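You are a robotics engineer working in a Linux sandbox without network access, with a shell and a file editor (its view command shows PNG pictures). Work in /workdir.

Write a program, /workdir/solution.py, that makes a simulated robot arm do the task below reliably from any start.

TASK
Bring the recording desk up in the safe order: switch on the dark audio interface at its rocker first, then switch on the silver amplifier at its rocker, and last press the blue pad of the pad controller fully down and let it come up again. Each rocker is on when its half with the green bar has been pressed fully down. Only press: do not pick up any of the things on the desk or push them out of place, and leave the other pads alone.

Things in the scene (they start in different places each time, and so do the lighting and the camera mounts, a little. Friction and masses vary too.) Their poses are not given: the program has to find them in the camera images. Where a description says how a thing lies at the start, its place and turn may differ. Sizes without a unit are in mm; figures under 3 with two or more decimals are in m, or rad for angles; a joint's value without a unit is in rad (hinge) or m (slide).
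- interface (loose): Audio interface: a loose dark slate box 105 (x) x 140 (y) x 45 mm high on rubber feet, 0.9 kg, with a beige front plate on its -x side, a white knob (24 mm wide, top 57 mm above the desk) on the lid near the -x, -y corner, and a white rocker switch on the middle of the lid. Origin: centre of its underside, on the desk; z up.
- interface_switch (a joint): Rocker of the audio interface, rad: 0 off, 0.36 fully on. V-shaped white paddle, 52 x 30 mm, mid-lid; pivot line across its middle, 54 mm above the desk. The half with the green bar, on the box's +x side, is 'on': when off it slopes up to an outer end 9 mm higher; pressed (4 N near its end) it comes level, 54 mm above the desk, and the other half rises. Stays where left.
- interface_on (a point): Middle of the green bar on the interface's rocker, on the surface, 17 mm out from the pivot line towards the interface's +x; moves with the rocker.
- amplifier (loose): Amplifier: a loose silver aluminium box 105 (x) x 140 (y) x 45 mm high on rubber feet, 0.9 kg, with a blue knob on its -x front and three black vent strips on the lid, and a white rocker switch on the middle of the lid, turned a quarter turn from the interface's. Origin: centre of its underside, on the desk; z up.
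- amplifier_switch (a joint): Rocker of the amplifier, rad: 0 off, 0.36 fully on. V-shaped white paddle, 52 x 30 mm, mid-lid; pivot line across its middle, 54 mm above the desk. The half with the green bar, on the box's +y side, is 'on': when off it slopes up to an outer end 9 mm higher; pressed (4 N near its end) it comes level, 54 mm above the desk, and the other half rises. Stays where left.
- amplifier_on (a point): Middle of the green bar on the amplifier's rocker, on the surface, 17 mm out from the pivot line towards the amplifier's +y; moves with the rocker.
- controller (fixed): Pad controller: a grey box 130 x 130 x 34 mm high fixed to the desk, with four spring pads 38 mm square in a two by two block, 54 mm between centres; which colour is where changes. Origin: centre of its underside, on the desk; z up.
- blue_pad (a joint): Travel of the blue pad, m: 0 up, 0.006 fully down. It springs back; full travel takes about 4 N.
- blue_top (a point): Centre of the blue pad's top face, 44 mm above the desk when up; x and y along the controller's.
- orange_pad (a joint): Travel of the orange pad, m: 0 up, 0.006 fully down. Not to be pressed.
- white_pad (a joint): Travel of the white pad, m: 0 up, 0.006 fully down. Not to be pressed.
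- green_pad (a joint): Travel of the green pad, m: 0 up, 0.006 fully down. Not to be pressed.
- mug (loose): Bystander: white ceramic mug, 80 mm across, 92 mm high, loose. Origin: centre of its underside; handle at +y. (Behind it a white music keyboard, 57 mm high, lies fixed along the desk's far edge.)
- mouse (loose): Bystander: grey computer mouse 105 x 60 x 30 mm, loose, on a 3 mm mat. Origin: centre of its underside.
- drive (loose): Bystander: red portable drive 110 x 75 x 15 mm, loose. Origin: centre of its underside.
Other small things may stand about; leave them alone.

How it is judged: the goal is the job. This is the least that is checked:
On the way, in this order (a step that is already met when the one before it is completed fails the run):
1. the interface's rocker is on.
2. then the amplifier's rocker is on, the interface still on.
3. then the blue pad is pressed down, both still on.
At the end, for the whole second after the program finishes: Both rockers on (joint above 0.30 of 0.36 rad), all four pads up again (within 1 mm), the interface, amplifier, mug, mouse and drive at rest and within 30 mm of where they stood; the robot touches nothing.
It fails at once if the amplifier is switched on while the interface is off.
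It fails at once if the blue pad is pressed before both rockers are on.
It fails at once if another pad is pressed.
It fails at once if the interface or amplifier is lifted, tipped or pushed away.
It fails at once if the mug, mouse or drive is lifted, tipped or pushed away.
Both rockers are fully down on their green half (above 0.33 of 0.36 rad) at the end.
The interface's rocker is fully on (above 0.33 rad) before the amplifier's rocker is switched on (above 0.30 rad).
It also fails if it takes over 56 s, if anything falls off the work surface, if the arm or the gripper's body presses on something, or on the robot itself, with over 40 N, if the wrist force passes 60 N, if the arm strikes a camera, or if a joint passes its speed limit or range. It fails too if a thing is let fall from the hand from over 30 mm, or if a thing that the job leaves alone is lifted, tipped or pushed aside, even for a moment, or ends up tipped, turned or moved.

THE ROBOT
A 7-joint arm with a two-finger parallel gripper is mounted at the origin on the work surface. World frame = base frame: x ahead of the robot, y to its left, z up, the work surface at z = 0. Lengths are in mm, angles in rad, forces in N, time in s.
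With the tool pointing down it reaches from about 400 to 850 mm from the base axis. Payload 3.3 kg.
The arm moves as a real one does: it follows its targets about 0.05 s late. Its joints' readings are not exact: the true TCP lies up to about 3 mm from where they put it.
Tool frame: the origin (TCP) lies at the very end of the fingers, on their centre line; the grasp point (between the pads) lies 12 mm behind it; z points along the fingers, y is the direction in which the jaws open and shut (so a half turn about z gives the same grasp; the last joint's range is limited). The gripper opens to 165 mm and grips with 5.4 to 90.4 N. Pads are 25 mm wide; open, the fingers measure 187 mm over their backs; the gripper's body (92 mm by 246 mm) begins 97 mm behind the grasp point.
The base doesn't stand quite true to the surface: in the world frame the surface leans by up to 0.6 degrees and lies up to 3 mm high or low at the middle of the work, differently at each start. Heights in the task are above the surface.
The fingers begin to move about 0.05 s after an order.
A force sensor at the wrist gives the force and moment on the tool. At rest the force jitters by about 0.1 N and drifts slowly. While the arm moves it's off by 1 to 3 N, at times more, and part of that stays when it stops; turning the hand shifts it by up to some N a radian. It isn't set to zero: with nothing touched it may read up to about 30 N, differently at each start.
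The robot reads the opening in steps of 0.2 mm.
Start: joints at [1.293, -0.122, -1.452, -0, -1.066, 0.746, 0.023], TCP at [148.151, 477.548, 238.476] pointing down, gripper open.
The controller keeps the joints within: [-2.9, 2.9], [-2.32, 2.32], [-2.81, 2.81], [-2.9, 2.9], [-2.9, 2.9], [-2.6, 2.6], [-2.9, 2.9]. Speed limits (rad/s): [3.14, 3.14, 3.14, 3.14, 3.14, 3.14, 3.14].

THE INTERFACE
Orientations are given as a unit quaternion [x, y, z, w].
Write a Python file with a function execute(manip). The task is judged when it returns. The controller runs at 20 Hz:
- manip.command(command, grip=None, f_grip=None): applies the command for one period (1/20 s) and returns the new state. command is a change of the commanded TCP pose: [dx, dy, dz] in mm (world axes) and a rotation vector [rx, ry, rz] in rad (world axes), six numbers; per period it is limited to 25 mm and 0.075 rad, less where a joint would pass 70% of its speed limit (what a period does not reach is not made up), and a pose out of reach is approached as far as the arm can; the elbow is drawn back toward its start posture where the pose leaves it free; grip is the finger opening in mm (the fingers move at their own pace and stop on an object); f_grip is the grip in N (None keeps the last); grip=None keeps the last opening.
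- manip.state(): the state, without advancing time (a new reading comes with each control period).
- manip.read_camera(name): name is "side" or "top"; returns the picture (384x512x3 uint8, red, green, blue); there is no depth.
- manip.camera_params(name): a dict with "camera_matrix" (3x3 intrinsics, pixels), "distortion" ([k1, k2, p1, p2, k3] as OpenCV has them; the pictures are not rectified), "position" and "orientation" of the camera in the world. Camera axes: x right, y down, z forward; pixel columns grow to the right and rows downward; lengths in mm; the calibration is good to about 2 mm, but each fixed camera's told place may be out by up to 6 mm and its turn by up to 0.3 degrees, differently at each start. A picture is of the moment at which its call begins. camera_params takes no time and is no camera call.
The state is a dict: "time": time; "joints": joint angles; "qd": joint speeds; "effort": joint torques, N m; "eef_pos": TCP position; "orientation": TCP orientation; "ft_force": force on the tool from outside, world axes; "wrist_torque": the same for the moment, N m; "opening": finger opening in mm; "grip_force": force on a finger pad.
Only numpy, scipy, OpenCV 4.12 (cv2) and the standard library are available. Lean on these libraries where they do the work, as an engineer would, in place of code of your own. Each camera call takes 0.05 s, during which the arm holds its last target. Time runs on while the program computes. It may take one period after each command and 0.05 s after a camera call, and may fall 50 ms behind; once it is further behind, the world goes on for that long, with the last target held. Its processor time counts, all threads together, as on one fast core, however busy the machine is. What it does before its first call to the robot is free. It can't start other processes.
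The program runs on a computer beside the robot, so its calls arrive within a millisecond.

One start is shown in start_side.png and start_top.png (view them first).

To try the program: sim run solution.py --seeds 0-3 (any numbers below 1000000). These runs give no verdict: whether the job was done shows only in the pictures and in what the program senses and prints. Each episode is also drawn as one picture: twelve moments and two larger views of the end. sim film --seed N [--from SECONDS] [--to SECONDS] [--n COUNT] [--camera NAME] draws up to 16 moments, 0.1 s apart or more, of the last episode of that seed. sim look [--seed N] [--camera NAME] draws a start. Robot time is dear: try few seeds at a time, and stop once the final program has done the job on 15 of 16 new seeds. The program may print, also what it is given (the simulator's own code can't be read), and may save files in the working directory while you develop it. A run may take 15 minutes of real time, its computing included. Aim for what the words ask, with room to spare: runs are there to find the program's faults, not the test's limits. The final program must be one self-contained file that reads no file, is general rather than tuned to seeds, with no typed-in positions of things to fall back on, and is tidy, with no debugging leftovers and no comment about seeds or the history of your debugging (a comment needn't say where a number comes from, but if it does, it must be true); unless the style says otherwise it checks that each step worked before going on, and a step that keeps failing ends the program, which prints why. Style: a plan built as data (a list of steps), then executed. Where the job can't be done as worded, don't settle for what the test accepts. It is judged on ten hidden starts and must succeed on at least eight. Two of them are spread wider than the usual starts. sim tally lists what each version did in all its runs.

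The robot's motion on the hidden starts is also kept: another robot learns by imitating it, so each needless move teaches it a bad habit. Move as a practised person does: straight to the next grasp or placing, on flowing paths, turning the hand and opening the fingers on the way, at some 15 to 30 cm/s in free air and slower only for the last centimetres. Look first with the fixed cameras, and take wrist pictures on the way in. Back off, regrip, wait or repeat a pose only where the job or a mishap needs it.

View /workdir/start_side.png

View /workdir/start_top.png

```bash
cd /workdir; ls -la; sim --help; sim run --help; sim look --help; nproc; python3 -c "import cv2,scipy;print(cv2.__version__,scipy.__version__)"
```

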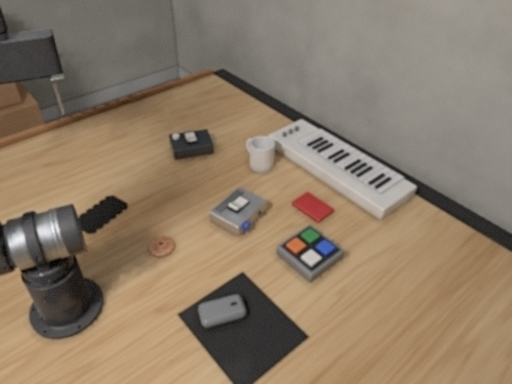

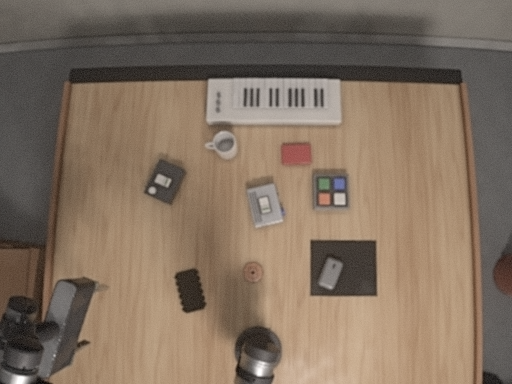

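```text
total 520
drwxr-xr-x  3 agent agent   4096 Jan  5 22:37 .
drwxr-xr-x 23 root  root    4096 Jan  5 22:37 ..
drwxr-xr-x  2 agent agent   4096 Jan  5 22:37 pics
-rw-r--r--  1 agent agent 242956 Jan  1  1970 start_side.png
-rw-r--r--  1 agent agent 273230 Jan  1  1970 start_top.png
usage: sim [-h] {run,look,film,tally} ...

positional arguments:
  {run,look,film,tally}

options:
  -h, --help            show this help message and exit
usage: sim run [-h] [--seeds SEEDS] [--film] program

positional arguments:
  program

options:
  -h, --help     show this help message and exit
  --seeds SEEDS
  --film
usage: sim look [-h] [--seed SEED] [--camera CAMERA]

options:
  -h, --help       show this help message and exit
  --seed SEED
  --camera CAMERA
4
4.12.0 1.16.1
```

```bash
cd /workdir; mkdir -p data; cat > grab.py <<'E'
import numpy as np, pickle, glob, time
def execute(manip):
    d={'state':manip.state()}
    for n in ('top','side'):
        d[n+'_p']=manip.camera_params(n)
        d[n]=[manip.read_camera(n) for _ in range(4)]
    key='%.3f'%d['top_p']['position'][0]
    pickle.dump(d,open('/workdir/data/g_%s.pkl'%key,'wb'))
    print(key,d['top_p'],d['side_p'],d['state'])
E
sim run grab.py --seeds 0-3; ls data pics; sim look --seed 5; sim tally
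```

```text
seed 0: ran (1.7 s)
  peaks (forces smoothed over 0.04 s; joint_speed as a share of its limit): {'wrist_N': 0.1, 'joint_speed': 0.0}
  printed:
    346.606 {'camera_matrix': array([[361.65620354,   0.        , 261.81514034],
           [  0.        , 361.65620354, 189.87596107],
           [  0.        ,   0.        ,   1.        ]]), 'distortion': array([-0.11225272,  0.        ,  0.        ,  0.        ,  0.        ]), 'position': array([ 346.60558673,  -38.8680774 , 1283.7115484 ]), 'orientation': array([-0.70143453,  0.70683791, -0.06347034,  0.06588835])} {'camera_matrix': array([[426.57350423,   0.        , 250.1252366 ],
           [  0.        , 426.57350423, 188.32238345],
           [  0.        ,   0.        ,   1.        ]]), 'distortion': array([-0.00698983,  0.        ,  0.        ,  0.        ,  0.        ]), 'position': array([ -30.71572099, -731.12391091,  877.72784265]), 'orientation': array([ 0.85432315, -0.31723613,  0.14444128, -0.3855255 ])} {'time': 0.0, 'joints': array([ 1.29343022e+00, -1.20104897e-01, -1.45448310e+00,  3.09777796e-05,
           -1.06710871e+00,  7.43848597e-01,  2.32587605e-02]), 'qd': array([-0.00268021, -0.0004385 , -0.00221412, -0.00039335,  0.00101131,
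            0.00414448,  0.00023144]), 'effort': array([ 2.67030799e-01, -2.28107336e+01,  2.66028524e+01, -1.62454814e+00,
            2.47367975e+00,  9.40615807e-02,  2.24701274e-02]), 'eef_pos': array([147.83665919, 476.91809782, 235.89821034]), 'orientation': array([-0.59324843,  0.80501726, -0.00113305, -0.00148952]), 'ft_force': array([  6.76744115,  13.23931271, -22.19066607]), 'wrist_torque': array([ 0.56592534, -0.0541462 ,  0.13809912]), 'grip_force': 0.0, 'opening': 165.31199999999998}
seed 1: ran (1.7 s)
  peaks (forces smoothed over 0.04 s; joint_speed as a share of its limit): {'wrist_N': 0.01, 'joint_speed': 0.0}
  printed:
    339.672 {'camera_matrix': array([[361.65620354,   0.        , 261.81514034],
           [  0.        , 361.65620354, 189.87596107],
           [  0.        ,   0.        ,   1.        ]]), 'distortion': array([-0.11225272,  0.        ,  0.        ,  0.        ,  0.        ]), 'position': array([ 339.67151782,  -20.43600542, 1303.89925125]), 'orientation': array([-0.69699157,  0.7112501 , -0.06368509,  0.06534722])} {'camera_matrix': array([[426.57350423,   0.        , 250.1252366 ],
           [  0.        , 426.57350423, 188.32238345],
           [  0.        ,   0.        ,   1.        ]]), 'distortion': array([-0.00698983,  0.        ,  0.        ,  0.        ,  0.        ]), 'position': array([ -23.87993908, -711.40809313,  898.44020747]), 'orientation': array([ 0.85232474, -0.33439642,  0.13360946, -0.3793021 ])} {'time': 0.0, 'joints': array([ 1.29495468e+00, -1.20137898e-01, -1.45204552e+00,  3.30772583e-05,
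           -1.06708754e+00,  7.47767435e-01,  2.21220933e-02]), 'qd': array([-2.10874166e-03, -8.61716096e-05,  2.91761784e-03,  2.01802159e-03,
            1.20733611e-03,  1.82234257e-03,  9.92612559e-04]), 'effort': array([-2.06170756e-01, -2.24346797e+01,  3.09120878e+01, -1.64790616e+00,
            2.53451523e+00,  3.37986298e-02,  2.20002170e-02]), 'eef_pos': array([146.95358318, 476.59597407, 237.24666111]), 'orientation': array([-0.59431833,  0.80422574, -0.0015692 , -0.00205425]), 'ft_force': array([  2.03572903, -12.45580297,  -5.71769474]), 'wrist_torque': array([ 0.02058862, -0.0718837 ,  0.14532599]), 'grip_force': 0.0, 'opening': 165.31199999999998}
seed 2: ran (1.7 s)
  peaks (forces smoothed over 0.04 s; joint_speed as a share of its limit): {'wrist_N': 0.1, 'joint_speed': 0.0}
  printed:
    338.008 {'camera_matrix': array([[361.65620354,   0.        , 261.81514034],
           [  0.        , 361.65620354, 189.87596107],
           [  0.        ,   0.        ,   1.        ]]), 'distortion': array([-0.11225272,  0.        ,  0.        ,  0.        ,  0.        ]), 'position': array([ 338.0078015 ,  -13.26295083, 1306.54120832]), 'orientation': array([ 0.70959022, -0.69822935,  0.0728319 , -0.0604402 ])} {'camera_matrix': array([[426.57350423,   0.        , 250.1252366 ],
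           [  0.        , 426.57350423, 188.32238345],
           [  0.        ,   0.        ,   1.        ]]), 'distortion': array([-0.00698983,  0.        ,  0.        ,  0.        ,  0.        ]), 'position': array([ -36.62818203, -714.29285727,  908.62171259]), 'orientation': array([ 0.85414059, -0.329211  ,  0.14755369, -0.37455556])} {'time': 0.0, 'joints': array([ 1.29301566e+00, -1.20101125e-01, -1.45448807e+00,  4.56966582e-05,
           -1.06711254e+00,  7.43858481e-01,  2.32119380e-02]), 'qd': array([ 0.00287503,  0.00156984,  0.00092726, -0.00202274,  0.00090481,
            0.00123992,  0.00031218]), 'effort': array([ 1.72900611e+00, -2.28668899e+01,  2.65808030e+01, -1.62793349e+00,
            2.47638365e+00,  1.03263877e-01, -3.88804741e-03]), 'eef_pos': array([148.02550979, 476.85171184, 235.89299155]), 'orientation': array([-0.59310179,  0.80512528, -0.00113392, -0.00150304]), 'ft_force': array([ -0.50390732,  -4.88260541, -18.99935388]), 'wrist_torque': array([-0.07099374, -0.26738373,  0.06911648]), 'grip_force': 0.0, 'opening': 165.31199999999998}
seed 3: ran (1.7 s)
  peaks (forces smoothed over 0.04 s; joint_speed as a share of its limit): {'wrist_N': 0.01, 'joint_speed': 0.0}
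  printed:
    340.373 {'camera_matrix': array([[361.65620354,   0.        , 261.81514034],
           [  0.        , 361.65620354, 189.87596107],
           [  0.        ,   0.        ,   1.        ]]), 'distortion': array([-0.11225272,  0.        ,  0.        ,  0.        ,  0.        ]), 'position': array([ 340.37333697,  -24.75307532, 1303.82726066]), 'orientation': array([ 0.71246941, -0.69660265,  0.05603695, -0.06318184])} {'camera_matrix': array([[426.57350423,   0.        , 250.1252366 ],
           [  0.        , 426.57350423, 188.32238345],
           [  0.        ,   0.        ,   1.        ]]), 'distortion': array([-0.00698983,  0.        ,  0.        ,  0.        ,  0.        ]), 'position': array([ -59.99928955, -704.89010275,  869.09742137]), 'orientation': array([ 0.85102261, -0.32404922,  0.15548971, -0.38285188])} {'time': 0.0, 'joints': array([ 1.29328207e+00, -1.20101589e-01, -1.45205003e+00,  3.03609352e-05,
           -1.06711127e+00,  7.43929189e-01,  2.40924301e-02]), 'qd': array([ 5.28204815e-04,  1.41693660e-03,  3.40443816e-05, -1.15533883e-03,
           -4.60731182e-04, -1.50069403e-03,  2.91483197e-04]), 'effort': array([ 1.97454255e+00, -2.28010283e+01,  3.08938464e+01, -1.56716207e+00,
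            2.50350986e+00,  1.00793010e-01,  2.68620390e-02]), 'eef_pos': array([148.14295038, 477.72229343, 237.21925553]), 'orientation': array([-5.92854021e-01,  8.05309643e-01, -4.15645737e-04, -5.61100800e-04]), 'ft_force': array([ 6.19867575, -0.12210588,  0.38906076]), 'wrist_torque': array([-0.00701942, -0.08139404,  0.03951126]), 'grip_force': 0.0, 'opening': 165.31199999999998}
4 run
data:
g_338.008.pkl
g_339.672.pkl
g_340.373.pkl
g_346.606.pkl

pics:
picture: /workdir/pics/look_1.png
version 1, grab.py: 4 runs, on seeds 0-3; peak wrist force 0 N, highest fall 0 mm, largest shift of a thing to be left alone 0 mm
The program as it stands hasn't run.
```

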